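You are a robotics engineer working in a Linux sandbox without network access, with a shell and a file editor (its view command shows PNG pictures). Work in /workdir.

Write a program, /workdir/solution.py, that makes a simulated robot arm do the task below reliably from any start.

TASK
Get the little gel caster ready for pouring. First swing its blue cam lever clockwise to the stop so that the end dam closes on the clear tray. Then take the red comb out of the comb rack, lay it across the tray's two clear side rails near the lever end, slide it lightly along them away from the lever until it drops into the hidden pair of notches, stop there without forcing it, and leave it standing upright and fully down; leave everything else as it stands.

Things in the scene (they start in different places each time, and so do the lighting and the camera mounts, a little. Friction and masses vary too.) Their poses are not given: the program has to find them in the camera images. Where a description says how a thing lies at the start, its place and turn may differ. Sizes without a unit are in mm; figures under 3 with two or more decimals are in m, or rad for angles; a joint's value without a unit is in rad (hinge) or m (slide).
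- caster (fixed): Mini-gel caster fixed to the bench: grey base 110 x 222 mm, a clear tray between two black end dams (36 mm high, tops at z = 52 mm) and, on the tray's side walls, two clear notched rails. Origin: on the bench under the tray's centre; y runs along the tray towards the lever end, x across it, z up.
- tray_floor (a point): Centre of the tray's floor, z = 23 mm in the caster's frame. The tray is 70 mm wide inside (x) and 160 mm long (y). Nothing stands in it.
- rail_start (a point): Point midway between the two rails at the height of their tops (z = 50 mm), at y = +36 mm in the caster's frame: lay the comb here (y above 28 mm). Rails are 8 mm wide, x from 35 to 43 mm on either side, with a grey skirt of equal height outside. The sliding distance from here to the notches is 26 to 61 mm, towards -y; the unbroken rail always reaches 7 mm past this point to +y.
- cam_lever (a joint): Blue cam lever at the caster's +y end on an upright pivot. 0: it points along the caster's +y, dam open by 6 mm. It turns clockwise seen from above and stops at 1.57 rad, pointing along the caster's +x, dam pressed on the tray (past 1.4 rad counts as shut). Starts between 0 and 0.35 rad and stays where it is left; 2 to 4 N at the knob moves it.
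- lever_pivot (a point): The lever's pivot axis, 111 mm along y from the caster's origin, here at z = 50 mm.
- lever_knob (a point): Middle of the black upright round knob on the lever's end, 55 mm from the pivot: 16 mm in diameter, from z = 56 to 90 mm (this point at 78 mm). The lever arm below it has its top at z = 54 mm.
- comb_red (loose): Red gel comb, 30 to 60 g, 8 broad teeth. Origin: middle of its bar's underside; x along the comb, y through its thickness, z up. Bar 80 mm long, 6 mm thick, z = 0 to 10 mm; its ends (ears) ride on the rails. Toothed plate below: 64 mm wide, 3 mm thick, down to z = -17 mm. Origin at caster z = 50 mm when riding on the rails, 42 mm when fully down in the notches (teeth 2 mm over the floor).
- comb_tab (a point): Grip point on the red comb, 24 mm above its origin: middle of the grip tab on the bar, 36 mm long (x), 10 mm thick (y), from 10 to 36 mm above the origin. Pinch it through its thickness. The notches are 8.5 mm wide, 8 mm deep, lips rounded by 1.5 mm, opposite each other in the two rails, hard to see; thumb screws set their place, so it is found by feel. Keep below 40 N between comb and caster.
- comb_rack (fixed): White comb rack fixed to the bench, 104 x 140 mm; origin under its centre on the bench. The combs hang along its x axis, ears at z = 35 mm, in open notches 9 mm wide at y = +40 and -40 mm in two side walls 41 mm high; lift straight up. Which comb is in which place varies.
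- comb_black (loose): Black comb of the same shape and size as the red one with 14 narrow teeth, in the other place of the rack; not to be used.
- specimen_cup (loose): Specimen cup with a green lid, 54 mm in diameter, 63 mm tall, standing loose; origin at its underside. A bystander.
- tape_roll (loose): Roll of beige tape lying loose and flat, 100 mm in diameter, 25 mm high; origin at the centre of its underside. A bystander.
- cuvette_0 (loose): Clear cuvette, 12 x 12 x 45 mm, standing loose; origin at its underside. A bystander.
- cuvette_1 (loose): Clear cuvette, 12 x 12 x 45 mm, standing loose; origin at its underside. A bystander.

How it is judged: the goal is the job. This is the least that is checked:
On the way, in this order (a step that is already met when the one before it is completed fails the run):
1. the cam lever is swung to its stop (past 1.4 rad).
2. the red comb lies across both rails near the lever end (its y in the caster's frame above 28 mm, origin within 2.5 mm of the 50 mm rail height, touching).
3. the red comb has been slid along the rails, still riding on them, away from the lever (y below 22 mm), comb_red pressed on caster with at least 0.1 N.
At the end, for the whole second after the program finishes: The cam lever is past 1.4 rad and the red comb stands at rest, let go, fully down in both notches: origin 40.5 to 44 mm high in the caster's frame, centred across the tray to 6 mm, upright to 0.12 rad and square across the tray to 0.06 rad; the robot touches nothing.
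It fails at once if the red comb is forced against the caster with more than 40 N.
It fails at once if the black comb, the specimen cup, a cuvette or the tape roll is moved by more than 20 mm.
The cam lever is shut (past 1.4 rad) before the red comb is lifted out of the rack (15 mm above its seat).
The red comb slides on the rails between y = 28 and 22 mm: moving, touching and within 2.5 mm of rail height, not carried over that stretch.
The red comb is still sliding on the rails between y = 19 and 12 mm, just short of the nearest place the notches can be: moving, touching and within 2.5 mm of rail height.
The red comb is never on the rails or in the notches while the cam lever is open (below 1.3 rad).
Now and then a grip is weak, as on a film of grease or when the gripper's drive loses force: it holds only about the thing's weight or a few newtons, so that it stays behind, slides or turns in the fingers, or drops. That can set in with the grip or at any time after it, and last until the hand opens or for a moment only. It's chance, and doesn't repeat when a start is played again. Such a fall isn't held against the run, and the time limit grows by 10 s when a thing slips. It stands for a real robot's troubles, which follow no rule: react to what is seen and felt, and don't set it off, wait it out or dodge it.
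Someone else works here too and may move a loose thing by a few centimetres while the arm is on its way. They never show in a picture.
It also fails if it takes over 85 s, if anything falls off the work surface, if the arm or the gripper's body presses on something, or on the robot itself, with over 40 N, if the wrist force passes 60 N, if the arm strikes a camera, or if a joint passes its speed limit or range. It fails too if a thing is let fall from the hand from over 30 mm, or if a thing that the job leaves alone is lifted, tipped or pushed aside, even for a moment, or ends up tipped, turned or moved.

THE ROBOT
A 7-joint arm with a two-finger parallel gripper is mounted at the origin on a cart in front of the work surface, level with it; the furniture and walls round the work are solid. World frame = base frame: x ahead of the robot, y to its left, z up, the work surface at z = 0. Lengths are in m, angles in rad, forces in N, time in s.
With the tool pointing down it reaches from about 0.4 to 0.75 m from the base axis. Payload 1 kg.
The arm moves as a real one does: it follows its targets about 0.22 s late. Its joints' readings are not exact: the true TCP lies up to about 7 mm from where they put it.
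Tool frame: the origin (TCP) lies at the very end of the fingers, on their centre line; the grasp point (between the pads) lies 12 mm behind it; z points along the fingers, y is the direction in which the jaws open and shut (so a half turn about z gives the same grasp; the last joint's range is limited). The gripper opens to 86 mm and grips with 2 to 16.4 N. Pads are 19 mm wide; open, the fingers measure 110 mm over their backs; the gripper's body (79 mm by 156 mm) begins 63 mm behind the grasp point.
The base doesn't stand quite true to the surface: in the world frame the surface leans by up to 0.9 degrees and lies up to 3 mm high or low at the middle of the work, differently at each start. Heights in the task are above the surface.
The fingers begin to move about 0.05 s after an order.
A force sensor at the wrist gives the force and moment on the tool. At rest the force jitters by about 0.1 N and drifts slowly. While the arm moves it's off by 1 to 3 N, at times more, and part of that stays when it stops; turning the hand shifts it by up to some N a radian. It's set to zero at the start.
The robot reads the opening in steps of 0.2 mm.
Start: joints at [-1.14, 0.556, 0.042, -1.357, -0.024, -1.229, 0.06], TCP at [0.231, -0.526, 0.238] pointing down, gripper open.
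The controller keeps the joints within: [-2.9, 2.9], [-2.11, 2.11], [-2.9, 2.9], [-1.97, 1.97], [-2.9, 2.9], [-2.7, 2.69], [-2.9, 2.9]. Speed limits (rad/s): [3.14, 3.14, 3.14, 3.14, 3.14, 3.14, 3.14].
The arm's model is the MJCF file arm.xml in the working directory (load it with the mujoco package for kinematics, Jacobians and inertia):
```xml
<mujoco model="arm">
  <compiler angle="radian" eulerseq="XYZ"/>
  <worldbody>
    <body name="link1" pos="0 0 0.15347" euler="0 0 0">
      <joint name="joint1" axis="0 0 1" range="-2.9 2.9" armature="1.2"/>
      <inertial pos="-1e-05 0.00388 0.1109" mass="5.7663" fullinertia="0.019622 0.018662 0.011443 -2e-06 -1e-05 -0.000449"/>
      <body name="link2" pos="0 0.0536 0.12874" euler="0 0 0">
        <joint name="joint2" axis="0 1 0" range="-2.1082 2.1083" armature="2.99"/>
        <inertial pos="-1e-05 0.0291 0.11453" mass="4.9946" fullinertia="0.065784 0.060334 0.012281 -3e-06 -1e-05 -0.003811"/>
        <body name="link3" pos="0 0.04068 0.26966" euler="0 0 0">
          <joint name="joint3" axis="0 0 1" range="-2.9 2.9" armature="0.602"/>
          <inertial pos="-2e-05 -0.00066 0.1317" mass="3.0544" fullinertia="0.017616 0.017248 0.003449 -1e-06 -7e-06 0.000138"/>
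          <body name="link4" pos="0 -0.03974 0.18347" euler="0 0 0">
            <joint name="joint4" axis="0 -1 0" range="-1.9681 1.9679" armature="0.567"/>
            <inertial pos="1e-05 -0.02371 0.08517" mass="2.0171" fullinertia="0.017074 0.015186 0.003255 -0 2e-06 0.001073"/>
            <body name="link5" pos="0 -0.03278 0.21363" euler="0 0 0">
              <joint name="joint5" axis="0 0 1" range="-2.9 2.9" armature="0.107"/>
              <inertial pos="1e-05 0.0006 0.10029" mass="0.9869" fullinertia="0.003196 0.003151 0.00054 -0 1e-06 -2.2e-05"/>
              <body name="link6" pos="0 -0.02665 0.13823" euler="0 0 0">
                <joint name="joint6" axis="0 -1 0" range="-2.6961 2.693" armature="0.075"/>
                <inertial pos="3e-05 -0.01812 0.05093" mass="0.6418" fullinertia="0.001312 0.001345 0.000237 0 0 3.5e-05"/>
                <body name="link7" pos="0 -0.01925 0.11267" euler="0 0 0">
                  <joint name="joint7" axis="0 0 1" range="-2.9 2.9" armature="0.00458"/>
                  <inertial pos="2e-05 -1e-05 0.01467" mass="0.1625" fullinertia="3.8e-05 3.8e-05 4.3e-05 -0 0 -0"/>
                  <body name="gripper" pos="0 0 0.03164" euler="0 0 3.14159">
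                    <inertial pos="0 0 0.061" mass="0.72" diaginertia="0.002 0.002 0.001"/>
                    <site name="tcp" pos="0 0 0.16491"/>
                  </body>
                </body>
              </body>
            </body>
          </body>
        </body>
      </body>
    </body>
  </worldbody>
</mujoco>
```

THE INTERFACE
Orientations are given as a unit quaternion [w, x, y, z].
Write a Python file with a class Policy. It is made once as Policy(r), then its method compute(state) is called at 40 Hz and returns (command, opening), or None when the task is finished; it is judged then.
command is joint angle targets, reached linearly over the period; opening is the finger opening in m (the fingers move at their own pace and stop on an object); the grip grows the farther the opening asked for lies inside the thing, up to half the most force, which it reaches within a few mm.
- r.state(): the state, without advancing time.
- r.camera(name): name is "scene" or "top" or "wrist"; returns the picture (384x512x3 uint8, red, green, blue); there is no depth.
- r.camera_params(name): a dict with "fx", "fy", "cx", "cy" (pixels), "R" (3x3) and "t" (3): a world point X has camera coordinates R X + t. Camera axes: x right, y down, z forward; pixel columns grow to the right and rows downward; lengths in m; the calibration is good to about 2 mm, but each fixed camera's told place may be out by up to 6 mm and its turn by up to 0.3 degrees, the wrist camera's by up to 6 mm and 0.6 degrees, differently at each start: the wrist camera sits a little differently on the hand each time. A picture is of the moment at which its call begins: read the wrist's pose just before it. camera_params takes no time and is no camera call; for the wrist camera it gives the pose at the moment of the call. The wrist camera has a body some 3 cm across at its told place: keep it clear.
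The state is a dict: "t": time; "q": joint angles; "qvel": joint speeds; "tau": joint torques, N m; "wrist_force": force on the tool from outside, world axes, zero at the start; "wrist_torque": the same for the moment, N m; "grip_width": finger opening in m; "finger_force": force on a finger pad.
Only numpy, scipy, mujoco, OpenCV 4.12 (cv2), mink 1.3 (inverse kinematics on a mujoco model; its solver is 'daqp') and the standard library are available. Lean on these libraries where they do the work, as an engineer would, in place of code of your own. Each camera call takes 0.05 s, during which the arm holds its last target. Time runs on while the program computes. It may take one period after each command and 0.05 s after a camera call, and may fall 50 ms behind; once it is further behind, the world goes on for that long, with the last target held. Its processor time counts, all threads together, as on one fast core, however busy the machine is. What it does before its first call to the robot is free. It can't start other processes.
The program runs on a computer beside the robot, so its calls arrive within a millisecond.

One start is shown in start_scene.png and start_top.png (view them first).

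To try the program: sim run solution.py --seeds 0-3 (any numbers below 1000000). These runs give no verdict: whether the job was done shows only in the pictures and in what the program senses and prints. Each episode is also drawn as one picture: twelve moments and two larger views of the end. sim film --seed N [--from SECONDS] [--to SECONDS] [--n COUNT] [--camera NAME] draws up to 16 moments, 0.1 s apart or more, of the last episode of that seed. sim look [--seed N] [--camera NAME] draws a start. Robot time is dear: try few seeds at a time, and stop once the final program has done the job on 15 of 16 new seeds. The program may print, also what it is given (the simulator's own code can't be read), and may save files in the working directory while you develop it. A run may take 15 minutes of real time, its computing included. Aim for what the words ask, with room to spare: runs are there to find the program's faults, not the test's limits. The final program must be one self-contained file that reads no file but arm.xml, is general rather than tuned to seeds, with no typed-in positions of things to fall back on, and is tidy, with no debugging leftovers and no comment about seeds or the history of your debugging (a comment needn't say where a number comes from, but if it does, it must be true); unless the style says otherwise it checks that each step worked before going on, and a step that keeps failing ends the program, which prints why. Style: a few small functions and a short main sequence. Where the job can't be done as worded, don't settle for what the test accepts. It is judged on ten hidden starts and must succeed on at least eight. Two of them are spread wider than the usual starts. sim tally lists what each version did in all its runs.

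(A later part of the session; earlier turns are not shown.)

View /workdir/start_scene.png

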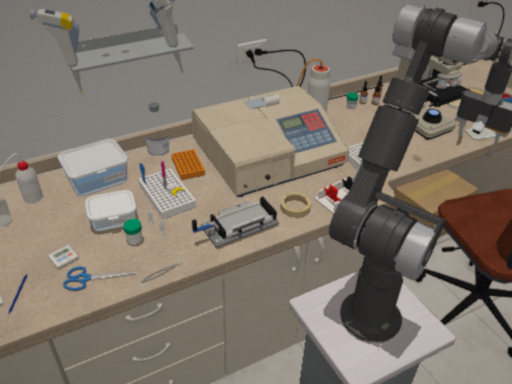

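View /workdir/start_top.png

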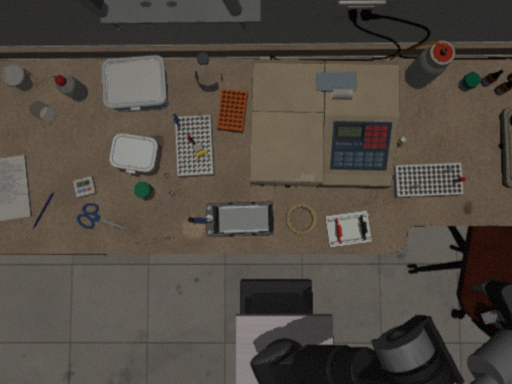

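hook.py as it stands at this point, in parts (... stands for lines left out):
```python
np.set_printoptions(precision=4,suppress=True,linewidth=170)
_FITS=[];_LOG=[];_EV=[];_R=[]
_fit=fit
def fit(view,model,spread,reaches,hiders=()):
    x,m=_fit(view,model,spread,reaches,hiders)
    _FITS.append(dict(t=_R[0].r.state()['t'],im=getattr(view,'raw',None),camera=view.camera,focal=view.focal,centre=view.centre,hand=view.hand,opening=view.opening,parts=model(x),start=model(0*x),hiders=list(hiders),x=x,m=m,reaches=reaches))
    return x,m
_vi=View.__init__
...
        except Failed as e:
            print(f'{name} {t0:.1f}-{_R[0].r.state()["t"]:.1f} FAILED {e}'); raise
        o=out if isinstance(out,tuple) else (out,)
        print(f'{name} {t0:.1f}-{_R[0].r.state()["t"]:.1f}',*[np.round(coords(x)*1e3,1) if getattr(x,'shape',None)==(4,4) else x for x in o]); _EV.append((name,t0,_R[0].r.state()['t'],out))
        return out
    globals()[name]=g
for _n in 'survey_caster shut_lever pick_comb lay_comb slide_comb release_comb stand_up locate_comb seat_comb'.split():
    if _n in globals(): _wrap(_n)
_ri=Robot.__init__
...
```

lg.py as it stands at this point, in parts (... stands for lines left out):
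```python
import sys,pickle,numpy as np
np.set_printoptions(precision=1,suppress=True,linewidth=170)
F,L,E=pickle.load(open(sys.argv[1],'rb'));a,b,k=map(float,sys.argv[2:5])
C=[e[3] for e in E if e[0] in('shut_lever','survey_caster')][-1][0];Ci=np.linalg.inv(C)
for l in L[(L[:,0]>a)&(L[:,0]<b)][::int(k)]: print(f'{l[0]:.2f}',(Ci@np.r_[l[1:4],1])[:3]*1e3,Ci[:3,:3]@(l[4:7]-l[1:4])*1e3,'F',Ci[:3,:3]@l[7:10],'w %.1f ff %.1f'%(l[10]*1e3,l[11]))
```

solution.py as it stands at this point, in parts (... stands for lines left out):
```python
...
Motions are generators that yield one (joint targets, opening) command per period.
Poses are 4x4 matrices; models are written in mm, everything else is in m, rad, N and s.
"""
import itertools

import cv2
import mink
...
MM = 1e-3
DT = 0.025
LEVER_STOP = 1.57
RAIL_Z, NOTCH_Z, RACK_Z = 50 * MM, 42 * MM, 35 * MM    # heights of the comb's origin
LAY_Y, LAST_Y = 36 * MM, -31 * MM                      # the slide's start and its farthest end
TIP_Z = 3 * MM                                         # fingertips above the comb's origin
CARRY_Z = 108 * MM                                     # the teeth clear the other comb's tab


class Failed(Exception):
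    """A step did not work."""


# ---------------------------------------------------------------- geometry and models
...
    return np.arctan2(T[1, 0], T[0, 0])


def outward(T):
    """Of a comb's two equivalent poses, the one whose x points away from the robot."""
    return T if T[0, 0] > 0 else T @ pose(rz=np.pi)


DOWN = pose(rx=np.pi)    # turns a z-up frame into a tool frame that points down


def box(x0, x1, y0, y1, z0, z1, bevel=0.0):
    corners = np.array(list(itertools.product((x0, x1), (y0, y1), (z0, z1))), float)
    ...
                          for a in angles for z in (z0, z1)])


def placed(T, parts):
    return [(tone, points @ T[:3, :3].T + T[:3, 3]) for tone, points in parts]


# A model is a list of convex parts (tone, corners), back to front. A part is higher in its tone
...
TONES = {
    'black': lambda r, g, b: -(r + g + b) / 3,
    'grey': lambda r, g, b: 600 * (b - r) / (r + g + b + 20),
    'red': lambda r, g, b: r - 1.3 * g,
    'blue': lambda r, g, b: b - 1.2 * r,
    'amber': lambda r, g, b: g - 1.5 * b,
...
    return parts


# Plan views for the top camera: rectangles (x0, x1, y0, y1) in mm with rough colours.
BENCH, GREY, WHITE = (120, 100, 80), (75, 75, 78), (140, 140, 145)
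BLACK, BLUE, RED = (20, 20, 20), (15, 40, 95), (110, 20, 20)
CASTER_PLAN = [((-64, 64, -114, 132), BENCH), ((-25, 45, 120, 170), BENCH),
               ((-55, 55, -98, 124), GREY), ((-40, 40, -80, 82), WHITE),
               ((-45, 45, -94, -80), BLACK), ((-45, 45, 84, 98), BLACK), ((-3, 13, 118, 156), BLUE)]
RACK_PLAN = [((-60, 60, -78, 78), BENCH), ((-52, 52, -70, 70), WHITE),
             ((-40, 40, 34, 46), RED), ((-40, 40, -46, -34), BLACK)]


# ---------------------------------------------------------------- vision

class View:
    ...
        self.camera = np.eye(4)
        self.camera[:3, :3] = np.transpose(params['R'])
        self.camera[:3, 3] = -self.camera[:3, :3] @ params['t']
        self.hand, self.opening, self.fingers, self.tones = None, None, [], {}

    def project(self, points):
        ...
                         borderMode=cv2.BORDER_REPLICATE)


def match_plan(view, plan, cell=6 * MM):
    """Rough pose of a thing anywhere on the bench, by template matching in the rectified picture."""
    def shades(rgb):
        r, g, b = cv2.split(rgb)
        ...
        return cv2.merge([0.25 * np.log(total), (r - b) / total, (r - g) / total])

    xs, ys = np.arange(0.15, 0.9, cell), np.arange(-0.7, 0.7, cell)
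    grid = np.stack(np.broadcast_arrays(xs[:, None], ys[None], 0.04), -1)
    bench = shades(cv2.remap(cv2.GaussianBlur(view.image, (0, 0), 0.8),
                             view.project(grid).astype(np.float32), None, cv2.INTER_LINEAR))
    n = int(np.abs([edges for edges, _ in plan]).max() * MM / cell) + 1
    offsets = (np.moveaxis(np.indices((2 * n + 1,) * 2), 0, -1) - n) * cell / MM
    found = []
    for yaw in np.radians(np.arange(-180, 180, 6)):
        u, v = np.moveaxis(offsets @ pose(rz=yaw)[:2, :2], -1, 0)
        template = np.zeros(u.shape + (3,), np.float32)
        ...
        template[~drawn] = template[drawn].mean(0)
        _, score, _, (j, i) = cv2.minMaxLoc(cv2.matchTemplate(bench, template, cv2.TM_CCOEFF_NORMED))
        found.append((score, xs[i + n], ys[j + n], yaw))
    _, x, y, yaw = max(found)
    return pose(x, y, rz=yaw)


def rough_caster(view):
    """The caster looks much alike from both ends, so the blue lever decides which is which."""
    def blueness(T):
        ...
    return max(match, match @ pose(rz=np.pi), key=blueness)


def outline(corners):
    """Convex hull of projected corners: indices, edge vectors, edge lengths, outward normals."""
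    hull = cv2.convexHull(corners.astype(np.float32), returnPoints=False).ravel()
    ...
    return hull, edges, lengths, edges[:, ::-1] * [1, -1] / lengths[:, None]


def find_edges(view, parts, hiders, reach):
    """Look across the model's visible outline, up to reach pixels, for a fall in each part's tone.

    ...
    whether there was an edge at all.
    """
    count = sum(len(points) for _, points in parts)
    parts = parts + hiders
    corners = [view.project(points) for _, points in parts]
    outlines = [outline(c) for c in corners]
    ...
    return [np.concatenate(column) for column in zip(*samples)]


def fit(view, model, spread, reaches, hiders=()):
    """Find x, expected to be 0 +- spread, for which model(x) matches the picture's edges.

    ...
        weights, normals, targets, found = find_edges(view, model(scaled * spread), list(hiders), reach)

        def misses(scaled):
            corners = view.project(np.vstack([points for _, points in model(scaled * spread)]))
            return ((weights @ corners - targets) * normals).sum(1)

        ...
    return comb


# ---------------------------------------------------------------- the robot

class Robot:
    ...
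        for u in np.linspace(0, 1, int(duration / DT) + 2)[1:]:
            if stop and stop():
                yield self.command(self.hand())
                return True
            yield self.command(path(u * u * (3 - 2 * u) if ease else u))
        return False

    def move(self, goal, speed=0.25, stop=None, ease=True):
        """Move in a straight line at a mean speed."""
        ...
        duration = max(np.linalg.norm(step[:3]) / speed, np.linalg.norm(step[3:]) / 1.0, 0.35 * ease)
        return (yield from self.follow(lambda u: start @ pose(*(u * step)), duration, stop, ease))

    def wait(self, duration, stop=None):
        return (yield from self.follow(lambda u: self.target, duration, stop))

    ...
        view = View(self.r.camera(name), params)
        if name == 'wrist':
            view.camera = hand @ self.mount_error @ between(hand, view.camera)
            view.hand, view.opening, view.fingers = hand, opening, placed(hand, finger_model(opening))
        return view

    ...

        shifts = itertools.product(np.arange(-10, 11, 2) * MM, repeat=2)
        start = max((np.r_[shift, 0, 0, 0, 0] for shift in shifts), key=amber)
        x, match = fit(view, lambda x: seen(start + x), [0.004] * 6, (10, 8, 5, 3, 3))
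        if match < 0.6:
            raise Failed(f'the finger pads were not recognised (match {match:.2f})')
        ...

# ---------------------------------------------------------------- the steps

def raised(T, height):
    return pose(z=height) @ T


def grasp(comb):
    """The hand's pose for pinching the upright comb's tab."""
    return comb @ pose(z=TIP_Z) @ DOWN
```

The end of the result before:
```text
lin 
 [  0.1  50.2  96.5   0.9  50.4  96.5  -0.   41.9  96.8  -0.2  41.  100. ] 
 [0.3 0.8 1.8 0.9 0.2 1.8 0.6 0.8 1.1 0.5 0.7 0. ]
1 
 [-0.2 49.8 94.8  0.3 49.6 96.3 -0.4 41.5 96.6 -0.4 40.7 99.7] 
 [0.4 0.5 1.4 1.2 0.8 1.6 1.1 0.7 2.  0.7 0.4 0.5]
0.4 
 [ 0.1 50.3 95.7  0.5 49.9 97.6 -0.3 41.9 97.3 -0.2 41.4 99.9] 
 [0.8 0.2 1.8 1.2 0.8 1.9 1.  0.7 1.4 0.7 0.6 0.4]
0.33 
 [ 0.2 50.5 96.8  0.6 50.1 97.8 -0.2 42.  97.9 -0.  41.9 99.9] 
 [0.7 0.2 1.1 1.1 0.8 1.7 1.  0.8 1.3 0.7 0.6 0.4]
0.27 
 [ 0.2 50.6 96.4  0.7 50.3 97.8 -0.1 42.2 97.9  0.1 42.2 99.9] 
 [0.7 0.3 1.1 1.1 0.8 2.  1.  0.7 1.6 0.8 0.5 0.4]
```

```bash
cd /workdir; cp solution.py v1.py; python - <<'E'
s=open('solution.py').read()
def rep(a,b,n=1):
    global s
    assert s.count(a)>=1,a
    s=s.replace(a,b)
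def span(a,b,new):
    global s
    i=s.index(a); j=s.index(b,i); s=s[:i]+new+s[j:]
rep("'red': lambda r, g, b: r - 1.3 * g,","'red': lambda r, g, b: 300 * np.minimum((r - g) / (r + g + 10), 0.33),")
span("RAIL_Z, NOTCH_Z","\n\nclass Failed",'''RAIL_Z, NOTCH_Z, RACK_Z = 50 * MM, 42 * MM, 35 * MM    # heights of the comb's origin
LAY_Y, LAST_Y = 36 * MM, -31 * MM                      # the slide's start and its farthest end
CLEAR_Z = 90 * MM                                      # a carried comb's lowest point
EMPTY = 8 * MM                                         # fingers closer than this hold no comb
''')
span("def outward","DOWN = ",'''def raised(T, height):
    return pose(z=height) @ T


def lean(hand):
    """Angle between the fingers and straight down."""
    return np.arccos(np.clip(-hand[2, 2], -1, 1))


''')
rep("DOWN = pose(rx=np.pi)    # turns a z-up frame into a tool frame that points down\n","""DOWN = pose(rx=np.pi)    # turns a z-up frame into a tool frame that points down
HALF_TURNS = np.eye(4), pose(rz=np.pi)
""")
rep('''def placed(T, parts):
    return [(tone, points @ T[:3, :3].T + T[:3, 3]) for tone, points in parts]
''','''def moved(T, points):
    return points @ T[:3, :3].T + T[:3, 3]


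def placed(T, parts):
    return [(tone, moved(T, points)) for tone, points in parts]


def corners_of(parts):
    return np.vstack([points for _, points in parts])
''')
rep("np.vstack([points for _, points in model(scaled * spread)])","corners_of(model(scaled * spread))")
rep("(20, 20, 20), (15, 40, 95), (110, 20, 20)","(20, 20, 20), (15, 40, 95), (110, 20, 20), (145, 130, 82)")
rep("BLACK, BLUE, RED =","BLACK, BLUE, RED, BEIGE =")
rep("Plan views for the top camera:","Plan views for template matching:")
rep("((-40, 40, -46, -34), BLACK)]\n","""((-40, 40, -46, -34), BLACK)]
TAPE_PLAN = [((-58, 58, -58, 58), BENCH)] + [((x - 5, x + 5, y - 5, y + 5), BEIGE) for a in np.arange(0, 6.3, 0.1)
                                             for x, y in [(44 * np.cos(a), 44 * np.sin(a))]]
""")
rep('''def match_plan(view, plan, cell=6 * MM):
    """Rough pose of a thing anywhere on the bench, by template matching in the rectified picture."""''','''def match_plan(view, plan, z=0.04, cell=6 * MM, turn=6):
    """Rough pose of a thing anywhere in reach, and its score, by template matching in a plan view."""''')
rep("ys[None], 0.04), -1)","ys[None], z), -1)")
rep("np.arange(-180, 180, 6)","np.arange(-180, 180, turn)")
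rep("""    _, x, y, yaw = max(found)
    return pose(x, y, rz=yaw)
""","""    score, x, y, yaw = max(found)
    return pose(x, y, rz=yaw), score
""")
span("def rough_caster","def outline",'''def rough_lever(view, caster):
    """How blue the lever's best-fitting position looks, and its angle."""
    angles = np.linspace(0, LEVER_STOP, 40)
    line = np.linspace([0, 0.015, 0.054], [0, 0.04, 0.054], 8)
    sweep = np.array([moved(caster @ PIVOT @ pose(rz=-angle), line) for angle in angles])
    blue = cv2.blur(view.sample('blue', view.project(sweep)).mean(1), (1, 7)).ravel()
    return blue.max(), angles[blue.argmax()]


def rough_layout(view):
    """The caster and the rack. The caster looks much alike from both ends, so its lever decides."""
    (caster, _), (rack, _) = match_plan(view, CASTER_PLAN), match_plan(view, RACK_PLAN)
    return max((caster @ turn for turn in HALF_TURNS), key=lambda T: max(
        rough_lever(view, T @ pose(x=shift))[0] for shift in (-0.008, 0, 0.008))), rack


''')
span("def fit(view","# ---------------------------------------------------------------- the robot",'''def fit(views, model, spread, reaches):
    """Find x, expected to be 0 +- spread, for which model(x) matches the pictures' edges.

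    Returns x and the share of the outline that lies on an edge.
    """
    def misses(scaled):
        corners = corners_of(model(scaled * spread))
        return np.concatenate([((weights @ view.project(corners) - targets) * normals).sum(1)
                               for view, (weights, normals, targets, _) in zip(views, edges)])

    def residuals(scaled):
        return np.r_[trust * reach / 4 * np.arcsinh(4 * misses(scaled) / reach), scaled]

    spread, scaled = np.array(spread), np.zeros(len(spread))
    for reach in reaches:
        edges = [find_edges(view, model(scaled * spread), reach) for view in views]
        found = np.concatenate([samples[-1] for samples in edges])
        trust = found / np.hypot(1, 2 * misses(scaled) / reach)
        scaled = least_squares(residuals, scaled, max_nfev=6, ftol=1e-3).x
    return scaled * spread, np.mean(found & (abs(misses(scaled)) < 1.2))


def fit_caster(view, guess, angle, rough=False):
    """The caster's pose and the lever's angle."""
    gap = 6 * MM * np.cos(angle)
    spread = [0.01, 0.01, 0.004, 0.008, 0.008, 0.06] if rough else [0.002] * 3 + [0.003] * 3
    x, match = fit([view], lambda x: placed(guess @ pose(*x[:6]), caster_model(angle + x[6], gap + x[7])),
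                   spread + [0.2, 0.001], (18, 14, 10, 6, 3, 3) if rough else (10, 6, 3, 3))
    if match < 0.55:
        raise Failed(f'the caster was not recognised (match {match:.2f})')
    return guess @ pose(*x[:6]), angle + x[6]


def fit_comb(views, guess, spread, reaches=(10, 6, 3, 3)):
    """The comb's pose; spread is in the comb's own frame."""
    x, match = fit(views, lambda x: placed(guess @ pose(*x), COMB), spread, reaches)
    if match < 0.5:
        raise Failed(f'the red comb was not recognised (match {match:.2f})')
    return guess @ pose(*x)


def red_patch(view, near):
    """Mask and middle pixel of the comb-sized red patch closest to a point."""
    r, g, b = cv2.split(cv2.blur(view.image, (2, 2)))
    red = (r > 1.6 * g) & (r > 1.6 * b) & (r > 30) & (g < 1.25 * b + 4)
    red = cv2.morphologyEx(red.astype(np.uint8), cv2.MORPH_CLOSE, np.ones((5, 5)))
    count, labels, stats, middles = cv2.connectedComponentsWithStats(red)
    areas = stats[:, cv2.CC_STAT_AREA] * ((view.camera[2, 3] - near[2]) / view.focal[0]) ** 2
    patches = [k for k in range(1, count) if 3e-4 < areas[k] < 6e-3]
    if not patches:
        raise Failed('the red comb is not to be seen')
    nearest = min(patches, key=lambda k: np.linalg.norm(middles[k] - view.project(near)))
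    return labels == nearest, middles[nearest]


def comb_from_pair(views, near):
    """The comb's pose, however it lies, from two pictures: try many turns and refine the best."""
    def overlap(comb):
        score = 0
        for view, mask in zip(views, masks):
            drawn = np.zeros(mask.shape, np.uint8)
            for _, points in placed(comb, COMB):
                cv2.fillConvexPoly(drawn, cv2.convexHull(view.project(points).round().astype(np.int32)), 1)
            score += np.count_nonzero(drawn & mask) / np.count_nonzero(drawn | mask)
        return score / len(views)

    masks, middles = zip(*[red_patch(view, near) for view in views])
    rays = [np.linalg.inv(view.camera)[:3] for view in views]
    centre = cv2.triangulatePoints(*rays, *[(m - v.centre) / v.focal for m, v in zip(middles, views)]).ravel()
    turns = itertools.product(np.radians(np.arange(0, 360, 15)), (-0.5, 0, 0.5), np.radians(np.arange(0, 151, 30)))
    guesses = [pose(*centre[:3] / centre[3], rz=yaw) @ pose(ry=pitch) @ pose(rx=tilt) @ pose(z=-0.011)
               for yaw, pitch, tilt in turns]
    refined = []
    for guess in sorted(guesses, key=overlap)[-8:]:
        with contextlib.suppress(Failed):
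            refined.append(fit_comb(views, guess, [0.01] * 3 + [0.3] * 3, (12, 8, 5, 3)))
    if max(map(overlap, refined), default=0) < 0.6:
        raise Failed('the red comb was not recognised')
    return max(refined, key=overlap)


# ---------------------------------------------------------------- choosing a grasp

Grasp = collections.namedtuple('Grasp', 'hand opening cost')    # the hand's pose in the comb's frame
UPRIGHT_GRASP = Grasp(pose(z=3 * MM) @ DOWN, 0.028, 0.0)

# Places for the comb in the caster's frame. A fallen comb that cannot be stood up in one go is
# first rested flat with its tab on the dam, where a leaning hand has room to take it.
ON_RAILS = pose(y=LAY_Y, z=RAIL_Z)
ON_DAM = pose(y=0.062, z=0.057, rx=-np.pi / 2)

CASTER_SOLIDS = [(-55, 55, -96, 126, 0, 16), (-47, -35, -80, 80, 0, 50), (35, 47, -80, 80, 0, 50),
                 (-44, 44, -93, -80, 0, 52), (-44, 44, 80, 93, 0, 52), (-8, 63, 103, 119, 0, 56),
                 (47, 63, 103, 119, 0, 90)]
RACK_SOLIDS = [(-42, -34, -70, 70, 0, 41), (34, 42, -70, 70, 0, 41),
               (-40, 40, -45, -35, 0, 45), (-20, 20, -47, -33, 0, 71)]    # with the black comb
COMB_SOLIDS = [(-40, 40, -3, 3, 0, 10), (-32, 32, -1.5, 1.5, -17, 0)]


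def tape_solids(tape):
    return [(tape @ pose(rz=a), [(37, 51, -12, 12, 0, 25)]) for a in np.arange(14) * np.pi / 7]


def grasps():
    """Pinches of the tab through its thickness, then from end to end, from all round."""
    yield UPRIGHT_GRASP
    for turn in HALF_TURNS:
        for angle in np.radians([-90, -60, -30, 0, 30, 60, 90]):
            yield Grasp(pose(z=0.023, ry=angle) @ pose(z=-0.008) @ turn @ DOWN, 0.02, 0.8)
        for angle, depth in itertools.product(np.radians(np.arange(-150, 151, 10)), (0, 3 * MM, 7 * MM)):
            hand = pose(z=0.026, rx=angle) @ pose(z=-depth, rz=np.pi / 2) @ turn @ DOWN
            yield Grasp(hand, 0.048, 1.2 - 40 * depth)


@functools.cache
def hand_points(opening):
    """Points that fill the fingers, the gripper's body and the camera, in the tool frame."""
    def lattice(step, *bounds):
        axes = [np.linspace(a, b, int(abs(b - a) / step) + 2) for a, b in np.reshape(bounds, (3, 2))]
        return np.array(list(itertools.product(*axes))) * MM

    half = opening / 2 / MM
    finger = np.vstack([lattice(8, -9.5, 9.5, half, half + 6, -26, 0),
                        lattice(10, -12, 12, half + 3, half + 14, -75, -32)])
    return np.vstack([finger, finger * [1, -1, 1], lattice(13, -40, 40, -78, 78, -87, -75),
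                      lattice(30, -40, 40, -78, 78, -170, -110), lattice(18, 52, 88, -6, 30, -163, -127)])


def clearance(hand, opening, solids):
    """Least distance from the hand to the solids, given as (frame, boxes in mm)."""
    least = np.inf
    for frame, boxes in solids:
        points = moved(between(frame, hand), hand_points(opening))[:, None]
        low, high = np.array(boxes)[:, ::2] * MM, np.array(boxes)[:, 1::2] * MM
        least = min(least, np.maximum(low - points, points - high).max(2).min())
    return least


def lowest(comb):
    return moved(comb, corners_of(COMB))[:, 2].min()


def plan_transfer(robot, comb, caster, solids):
    """The most natural free and reachable way to take the comb. Returns the grasp and the place."""
    floor = (pose(z=lowest(comb)), [(-2000, 2000, -2000, 2000, -100, -1)])
    options = []
    for comb, grasp in itertools.product([comb @ turn for turn in HALF_TURNS], grasps()):
        take = comb @ grasp.hand
        if lean(take) > 0.8:
            continue
        room = clearance(take, grasp.opening, solids + [floor, (comb, COMB_SOLIDS)])
        for place, detour in (ON_RAILS, 0), (ON_DAM, 3):
            put = caster @ place @ grasp.hand
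            camera_above = put[2, 0] > -0.3
            if room > 1.5 * MM and lean(put) < 1.25 and camera_above and \\
                    clearance(put, grasp.opening, [(caster, CASTER_SOLIDS)]) > 1.5 * MM:
                cost = grasp.cost + detour + lean(take) + 0.5 * lean(put) + 0.1 * abs(heading(put))
                options.append((cost - 80 * min(room, 6 * MM), comb, grasp, place))
    for _, comb, grasp, place in sorted(options, key=lambda option: option[0])[:20]:
        take, put = comb @ grasp.hand, caster @ place @ grasp.hand
        if robot.can_reach([raised(take, 0.09), take, raised(take, 0.09), raised(put, 0.03), put]):
            return comb, grasp, place
    raise Failed('the comb lies where it cannot be gripped')


''')
rep("def find_edges(view, parts, hiders, reach):","def find_edges(view, parts, reach):")
rep("parts = parts + hiders","parts = parts + view.hiders")
rep("self.hand, self.opening, self.fingers, self.tones = None, None, [], {}","self.hand, self.opening, self.hiders, self.tones = None, None, [], {}")
rep("view.hand, view.opening, view.fingers =","view.hand, view.opening, view.hiders =")
rep("fit(view, lambda x: seen","fit([view], lambda x: seen")
rep("import itertools\n","import collections\nimport contextlib\nimport functools\nimport itertools\n")
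rep("    def wait(self",'''    def can_reach(self, goals):
        """Rehearse moves in the model, without sending them."""
        def arrives(goal):
            for _ in self.move(goal, speed=0.4):
                if np.linalg.norm(self.reach.compute_error(self.ordered)[:3]) > 0.02:
                    return False
            return np.linalg.norm(self.reach.compute_error(self.ordered)) < 0.004

        joints, target = self.ordered.q.copy(), self.target
        reachable = all(arrives(goal) for goal in goals)
        self.ordered.update(joints)
        self.target = target
        return reachable

    def wait(self''')
rep("""                return True
            yield self.command(path""","""                return True
            if np.linalg.norm(self.force()) > 25 and self.guarded:
                raise Failed('the hand ran into something')
            yield self.command(path""") if False else None
span("def raised(T, height):\n    return pose(z=height) @ T\n\n\ndef grasp","class Policy",'''def pushed(robot, direction, limit):
    """Take a force reading at rest and return a stop condition: it has risen by limit along direction."""
    rest = yield from robot.mean_force()
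    return lambda: (robot.force() - rest) @ direction > limit


def travel(robot, goal, speed=0.25):
    """A move through what should be free space."""
    start = robot.force()
    if (yield from robot.move(goal, speed, lambda: np.linalg.norm(robot.force() - start) > 14)):
        raise Failed('the hand ran into something')


def look_from(robot, hand, speed=0.25):
    yield from travel(robot, hand, speed)
    yield from robot.settle(1.5 * MM)
    return robot.look()


def survey_caster(robot, caster):
    """Calibrate the wrist camera and measure the caster. Returns its pose and the lever's angle."""
    yield from travel(robot, caster @ pose(y=0.04, z=0.18) @ DOWN, 0.3)
    yield from robot.settle(1.5 * MM)
    robot.calibrate_camera()
    view = robot.look()
    caster, _ = fit_caster(view, caster, 0.17, rough=True)
    return fit_caster(view, caster, rough_lever(view, caster)[1])


def swing_lever(robot, caster, angle):
    """Straddle the knob and push it round until the stop is felt. Returns the caster and the angle."""
    def at_knob(angle, z=0.066):
        return caster @ PIVOT @ pose(rz=np.pi / 2 - angle) @ pose(x=0.055, z=z) @ DOWN

    robot.opening = 0.034
    yield from travel(robot, at_knob(angle, 0.11))
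    yield from robot.settle(2 * MM)
    landed = yield from pushed(robot, UP, 8)
    if not (yield from robot.move(at_knob(angle), 0.06, landed)):
        robot.opening = 0.019
        yield from robot.settle(1.5 * MM)
        near, rest = LEVER_STOP - 0.08, robot.force()
        yield from robot.follow(lambda u: at_knob(angle + u * (near - angle)), 0.5 + 1.3 * abs(near - angle),
                                lambda: np.linalg.norm(robot.force() - rest) > 20)
        yield from robot.wait(0.25)
        at_stop = yield from pushed(robot, caster[:3, 1], 5)
        yield from robot.follow(lambda u: at_knob(near + 0.22 * u), 1.5, at_stop, ease=False)
        robot.opening = 0.034
        yield from robot.move(at_knob(LEVER_STOP))
    yield from robot.move(raised(robot.target, 0.055), 0.12)
    view = yield from look_from(robot, caster @ pose(0.01, 0.04, 0.15) @ DOWN)
    return fit_caster(view, caster, rough_lever(view, caster)[1])


def shut_lever(robot, caster, angle):
    for _ in range(3):
        caster, angle = yield from swing_lever(robot, caster, angle)
        if angle > LEVER_STOP - 0.06:
            return caster
    raise Failed(f'the lever stays at {angle:.2f} rad')


def locate_comb(robot, near):
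    """Search for the comb around a point. Returns its pose and the tape roll, if in view, as solids."""
    def above(point, side, z):
        return pose(point[0] - 0.025, point[1] + side, z) @ DOWN

    robot.opening = 0.07
    overview = yield from look_from(robot, above(near, 0.04, 0.17))
    near = overview.on_plane(red_patch(overview, near)[1][None], near[2])[0]
    side = -0.05 if overview.camera[1, 3] > near[1] else 0.05
    second = yield from look_from(robot, above(near, side, 0.13))
    tape, score = match_plan(overview, TAPE_PLAN, z=0.022, cell=3 * MM, turn=360)
    return comb_from_pair([overview, second], near), tape_solids(tape) if score > 0.45 else []


def comb_in_hand(view, held):
    """Measure how the comb sits in the closed fingers now."""
    if view.opening < EMPTY:
        raise Failed('the comb is not in the hand')
    x, match = fit([view], lambda x: placed(view.hand @ pose(*x) @ held, COMB),
                   [0.004, 0.0006, 0.006, 0.005, 0.06, 0.005], (14, 9, 5, 3, 3))
    if match < 0.5:
        raise Failed(f'the comb was not recognised in the hand (match {match:.2f})')
    return pose(*x) @ held


def pick_comb(robot, comb, grasp):
    """Take the comb and lift it clear. Returns its pose in the hand."""
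    robot.opening = grasp.opening
    yield from travel(robot, raised(comb @ grasp.hand, max(0.05, 0.11 - comb[2, 3])))
    view = yield from look_from(robot, comb @ grasp.hand @ pose(z=-0.045), 0.08)
    comb = fit_comb([view], comb, [0.002] * 3 + [0.01] * 3)
    yield from robot.move(comb @ grasp.hand @ pose(z=-0.04))
    landed = yield from pushed(robot, UP, 5)
    if (yield from robot.move(comb @ grasp.hand, 0.04, landed)):
        raise Failed('the fingers landed on something beside the comb')
    yield from robot.settle()
    robot.opening = 0.0
    yield from robot.wait(0.4)
    taken, held = robot.target, np.linalg.inv(grasp.hand)
    if (yield from robot.move(raised(taken, max(CLEAR_Z - lowest(comb), 0.02)), 0.1, lambda: robot.pinch() < 4)):
        yield from let_go(robot, taken[2, 3])
        raise Failed('the grip was weak')
    return comb_in_hand(robot.look(), held)


def lay_comb(robot, caster, place, held):
    """Carry the comb to a place on the caster and lower it until it touches. Returns the caster."""
    def holding(height):
        return caster @ raised(place, height) @ np.linalg.inv(held)

    start = robot.force()
    if (yield from robot.move(holding(0.023), 0.25, lambda: robot.width() < EMPTY
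                              or np.linalg.norm(robot.force() - start) > 14)):
        raise Failed('the comb was lost or struck something on the way')
    yield from robot.settle(1.5 * MM)
    view = robot.look()
    held = comb_in_hand(view, held)
    view.hiders += [(None, points) for _, points in placed(view.hand @ held, COMB)]
    caster, _ = fit_caster(view, caster, LEVER_STOP)
    yield from robot.move(holding(0.021))
    touching = yield from pushed(robot, UP, 2.2)
    if not (yield from robot.move(holding(0.003), 0.025, touching)):
        yield from robot.move(holding(-0.004), 0.005, touching, ease=False)
    return caster


def slide_comb(robot, caster):
    """Push the comb along between slightly parted fingers, so that it rides on the rails under
    its own weight and is free to drop. Returns its pose in the caster's frame once it has."""
    def track(comb):
        view = robot.look()
        guess = pose(comb[0, 3], between(caster, view.hand)[1, 3], comb[2, 3])
        return between(caster, fit_comb([view], caster @ guess, [0.002, 0.001, 0.006] + [0.02] * 3, (9, 5, 3)))

    robot.opening = robot.width() + 1.0 * MM
    yield from robot.wait(0.3)
    comb = track(track(ON_RAILS))
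    if abs(comb[2, 3] - RAIL_Z) > 3 * MM or comb[1, 3] < 30 * MM:
        raise Failed('the comb does not rest on the rails')
    riding, (x, y, z) = comb[2, 3], between(caster, robot.hand())[:3, 3]
    blocked = yield from pushed(robot, caster[:3, 1], 4)
    for y in np.arange(y, LAST_Y, -0.9 * MM):
        stopped = yield from robot.follow(lambda u: caster @ pose(x, y - u * 0.9 * MM, z) @ DOWN, 2.5 * DT,
                                          blocked, ease=False)
        comb = track(comb)
        if stopped or comb[2, 3] < riding - 5.5 * MM:
            yield robot.command(robot.hand())
            yield from robot.wait(0.4)
            return track(comb)
    raise Failed('the comb found no notches')


def release_comb(robot, caster, comb):
    """Let go, back off and check that the comb stands square and fully down."""
    robot.opening = 0.04
    yield from robot.wait(0.4)
    view = yield from look_from(robot, caster @ pose(0, comb[1, 3], 0.1) @ DOWN, 0.08)
    comb = fit_comb([view], caster @ comb, [0.004] * 3 + [0.1, 0.05, 0.05])
    x, _, z, roll, pitch, yaw = coords(between(caster, comb))
    if abs(z - NOTCH_Z) > 3 * MM or abs(x) > 5 * MM or abs(roll) > 0.1 or max(abs(pitch), abs(yaw)) > 0.05:
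        raise Failed('the comb does not stand properly in the notches')
    return between(caster, comb)


def let_go(robot, floor=0.03):
    """Set down whatever is still in the hand, going no lower than floor, then open it and rise."""
    if robot.opening == 0:
        touching = yield from pushed(robot, UP, 2)
        yield from robot.move(raised(robot.target, min(floor - robot.target[2, 3], 0)), 0.035,
                              lambda: touching() or robot.width() < EMPTY, ease=False)
        yield from robot.wait(0.2)
    yield from withdraw(robot)


def withdraw(robot):
    """Open the fingers a little and back out along them, then up."""
    robot.opening = max(robot.opening, robot.width() + 0.012 * (robot.opening < robot.width() + 2 * MM))
    yield from robot.wait(0.3)
    if robot.target[2, 3] < 0.13:
        yield from robot.move(robot.target @ pose(z=-0.035), 0.07)
        yield from robot.move(raised(robot.target, max(0.13 - robot.target[2, 3], 0)), 0.15)


def seat_comb(robot, caster, rack):
    """Bring the comb into the notches, starting again from wherever it is after a mishap."""
    near = moved(rack, np.array([0, 0.04, RACK_Z]))
    for attempt in range(6):
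        try:
            comb, solids = yield from locate_comb(robot, near)
            if attempt == 0 and abs(comb[2, 3] - RACK_Z) < 0.01:
                slot = min((comb @ turn for turn in HALF_TURNS), key=lambda T: abs(heading(between(rack, T))))
                rack = pose(*slot[:2, 3], slot[2, 3] - RACK_Z, rz=heading(slot)) @ pose(y=-0.04)
            solids += [(caster, CASTER_SOLIDS), (rack, RACK_SOLIDS)]
            comb, grasp, place = plan_transfer(robot, comb, caster, solids)
            held = yield from pick_comb(robot, comb, grasp)
            caster = yield from lay_comb(robot, caster, place, held)
            if grasp is UPRIGHT_GRASP:
                comb = yield from slide_comb(robot, caster)
                return (yield from release_comb(robot, caster, comb))
            yield from withdraw(robot)
        except Failed as why:
            print(f'Attempt {attempt + 1}: {why}.')
            yield from let_go(robot)
        near = np.r_[robot.target[:2, 3], RACK_Z]
    raise Failed('the comb could not be seated')


def prepare_caster(robot):
    caster, rack = rough_layout(robot.look('top'))
    caster, angle = yield from survey_caster(robot, caster)
    caster = yield from shut_lever(robot, caster, angle)
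    yield from seat_comb(robot, caster, rack)
    print('Done: the lever is shut and the comb stands in its notches.')


''')
rep("HALF_TURNS = np.eye","UP = np.array([0.0, 0.0, 1.0])\nHALF_TURNS = np.eye")
open('solution.py','w').write(s)
h=open('hook.py').read()
h=h.replace("""def fit(view,model,spread,reaches,hiders=()):
    x,m=_fit(view,model,spread,reaches,hiders)
""","""def fit(views,model,spread,reaches):
    x,m=_fit(views,model,spread,reaches); view=views[-1]; hiders=view.hiders
""").replace("survey_caster shut_lever","survey_caster swing_lever").replace(" stand_up","").replace(" seat_comb"," let_go").replace("else x for x in o])","else len(x) if isinstance(x,list) else x for x in o])")
h+='''
_pt=plan_transfer
def plan_transfer(robot,comb,caster,solids):
    t=robot.r.state()['t']; _EV.append(('plan_in',t,t,(comb,caster,solids,robot.ordered.q.copy(),robot.target)))
    c,g,p=_pt(robot,comb,caster,solids)
    if g is not UPRIGHT_GRASP: print('plan',g.opening,'lean',round(lean(c@g.hand),2),round(lean(caster@p@g.hand),2),'head',round(heading(c@g.hand),2),'dam' if p is ON_DAM else 'rails',robot.r.state()['t']-t)
    return c,g,p
'''
open('hook.py','w').write(h)
E
sed -i 's/v.fingers=/v.hiders=/' show.py; sed -i "s/'shut_lever'/'swing_lever'/" lg.py
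cat > t5.py <<'E'
import glob,pickle,time,numpy as np,solution as S,show,cv2
np.set_printoptions(precision=2,suppress=True,linewidth=170)
class R:
    def state(s): return dict(q=s.q)
fs=[]
for f in sorted(glob.glob('d/drop_*')):
    V,c,rk,fr=pickle.load(open(f,'rb'));W=[]
    for d in V:
        v=S.View.__new__(S.View);v.__dict__=dict(d,image=d['image'].astype('f4'),hiders=d['fingers'],raw=d['image']);W.append(v)
    c2,r2=S.rough_layout(W[0]); print(f,S.coords(S.between(c,c2))[5])
    near=np.r_[W[1].hand[:2,3],0.035];t=time.time()
    print(' tape',*[(S.coords(T)[:2]*1e3,round(s,2)) for T,s in [S.match_plan(v,S.TAPE_PLAN,0.022,0.003,360) for v in W[1:]]],time.time()-t)
    tape=S.match_plan(W[1],S.TAPE_PLAN,0.022,0.003,360)[0]
    try:
        near=W[1].on_plane(S.red_patch(W[1],near)[1][None],0.035)[0];t=time.time()
        T=S.comb_from_pair([W[1],W[3]],near);print(' comb',T[:3,3]*1e3,'z',T[:3,2],'x',T[:3,0],'low',S.lowest(T),time.time()-t)
        for v in W[2:]: fs.append(dict(im=v.raw,focal=v.focal,centre=v.centre,camera=v.camera,hand=v.hand,opening=v.opening,parts=S.placed(T,S.COMB),hiders=[],t=0,m=0))
        r=R();r.q=np.array([-0.3,0.5,0.04,-1.75,-0.03,-0.9,-0.25]);b=S.Robot(r);t=time.time()
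        cc,g,p=S.plan_transfer(b,T,c,S.tape_solids(tape)+[(c,S.CASTER_SOLIDS),(rk,S.RACK_SOLIDS)])
        print(' plan',g.opening,g.cost,S.lean(cc@g.hand),S.heading(cc@g.hand),S.lean(c@p@g.hand),p is S.ON_DAM,time.time()-t)
    except S.Failed as e: print(e)
show.sheet(fs)
E
python t5.py
```

View /workdir/m.png

```text
d/drop_527829.pkl 1.3574524847706572e-17
 tape (array([444.,  41.]), 0.38) (array([441.,  41.]), 0.36) (array([444.,  41.]), 0.37) 0.11351418495178223
 comb [429.46 -60.09   0.3 ] z [-0.01  0.99  0.13] x [-1.   -0.02  0.02] low -0.004061830819387019 0.4180445671081543
 plan 0.048 1.2 0.21799236597847255 1.5922745802903642 1.2217304763960306 False 0.356067419052124
d/drop_527830.pkl -2.0778669724887632e-17
 tape (array([480., -82.]), 0.25) (array([ 309., -118.]), 0.14) (array([480., -82.]), 0.19) 0.10026788711547852
 comb [ 459.7  -265.53   11.92] z [-0.96  0.09  0.25] x [-0.03 -0.97  0.22] low -0.0009072903385368026 0.4492940902709961
the comb lies where it cannot be gripped
d/drop_527832.pkl -2.0778669724887632e-17
 tape (array([579., -94.]), 0.14) (array([312., 218.]), 0.15) (array([312., 164.]), 0.16) 0.10023927688598633
 comb [450.48  67.08  23.72] z [ 0.35  0.89 -0.28] x [-0.91  0.26 -0.31] low 0.004243255074506139 0.4686598777770996
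the comb lies where it cannot be gripped
d/drop_527915.pkl -2.0778669724887632e-17
 tape (array([ 486., -112.]), 0.34) (array([ 438., -187.]), 0.16) (array([423.,  -7.]), 0.14) 0.09848213195800781
 comb [531.89  52.92   6.01] z [0.25 0.95 0.18] x [-0.97  0.25  0.03] low 0.0006800190017302301 0.47745418548583984
the comb lies where it cannot be gripped
d/drop_529604.pkl 2.0778669724887632e-17
 tape (array([486., -52.]), 0.21) (array([525., -94.]), 0.14) (array([486., -52.]), 0.25) 0.09872555732727051
 comb [ 428.34 -178.74   43.06] z [-0.02  0.    1.  ] x [-0.99  0.12 -0.02] low 0.02546624084772849 0.4129292964935303
 plan 0.048 0.9199999999999999 0.018700853362288643 1.4540803295410711 0.0 False 0.37854695320129395
d/drop_529816.pkl 0.0
 tape (array([495., -19.]), 0.17) (array([273.,  71.]), 0.19) (array([273., 167.]), 0.16) 0.10088443756103516
 comb [417.62 -80.55   7.85] z [0.75 0.65 0.15] x [-0.65  0.76 -0.01] low 0.0036766511505617406 0.42285704612731934
 plan 0.048 1.2 0.20041097344830275 0.7088716041514812 1.2217304763960306 False 0.28986167907714844
d/drop_529840.pkl 0.0
 tape (array([ 495., -112.]), 0.32) (array([ 318., -145.]), 0.14) (array([ 495., -112.]), 0.31) 0.09958529472351074
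 comb [ 458.57 -285.18   40.05] z [ 0.63 -0.06  0.78] x [-0.69  0.43  0.59] low 0.007716836133716536 0.4055168628692627
the comb lies where it cannot be gripped
```

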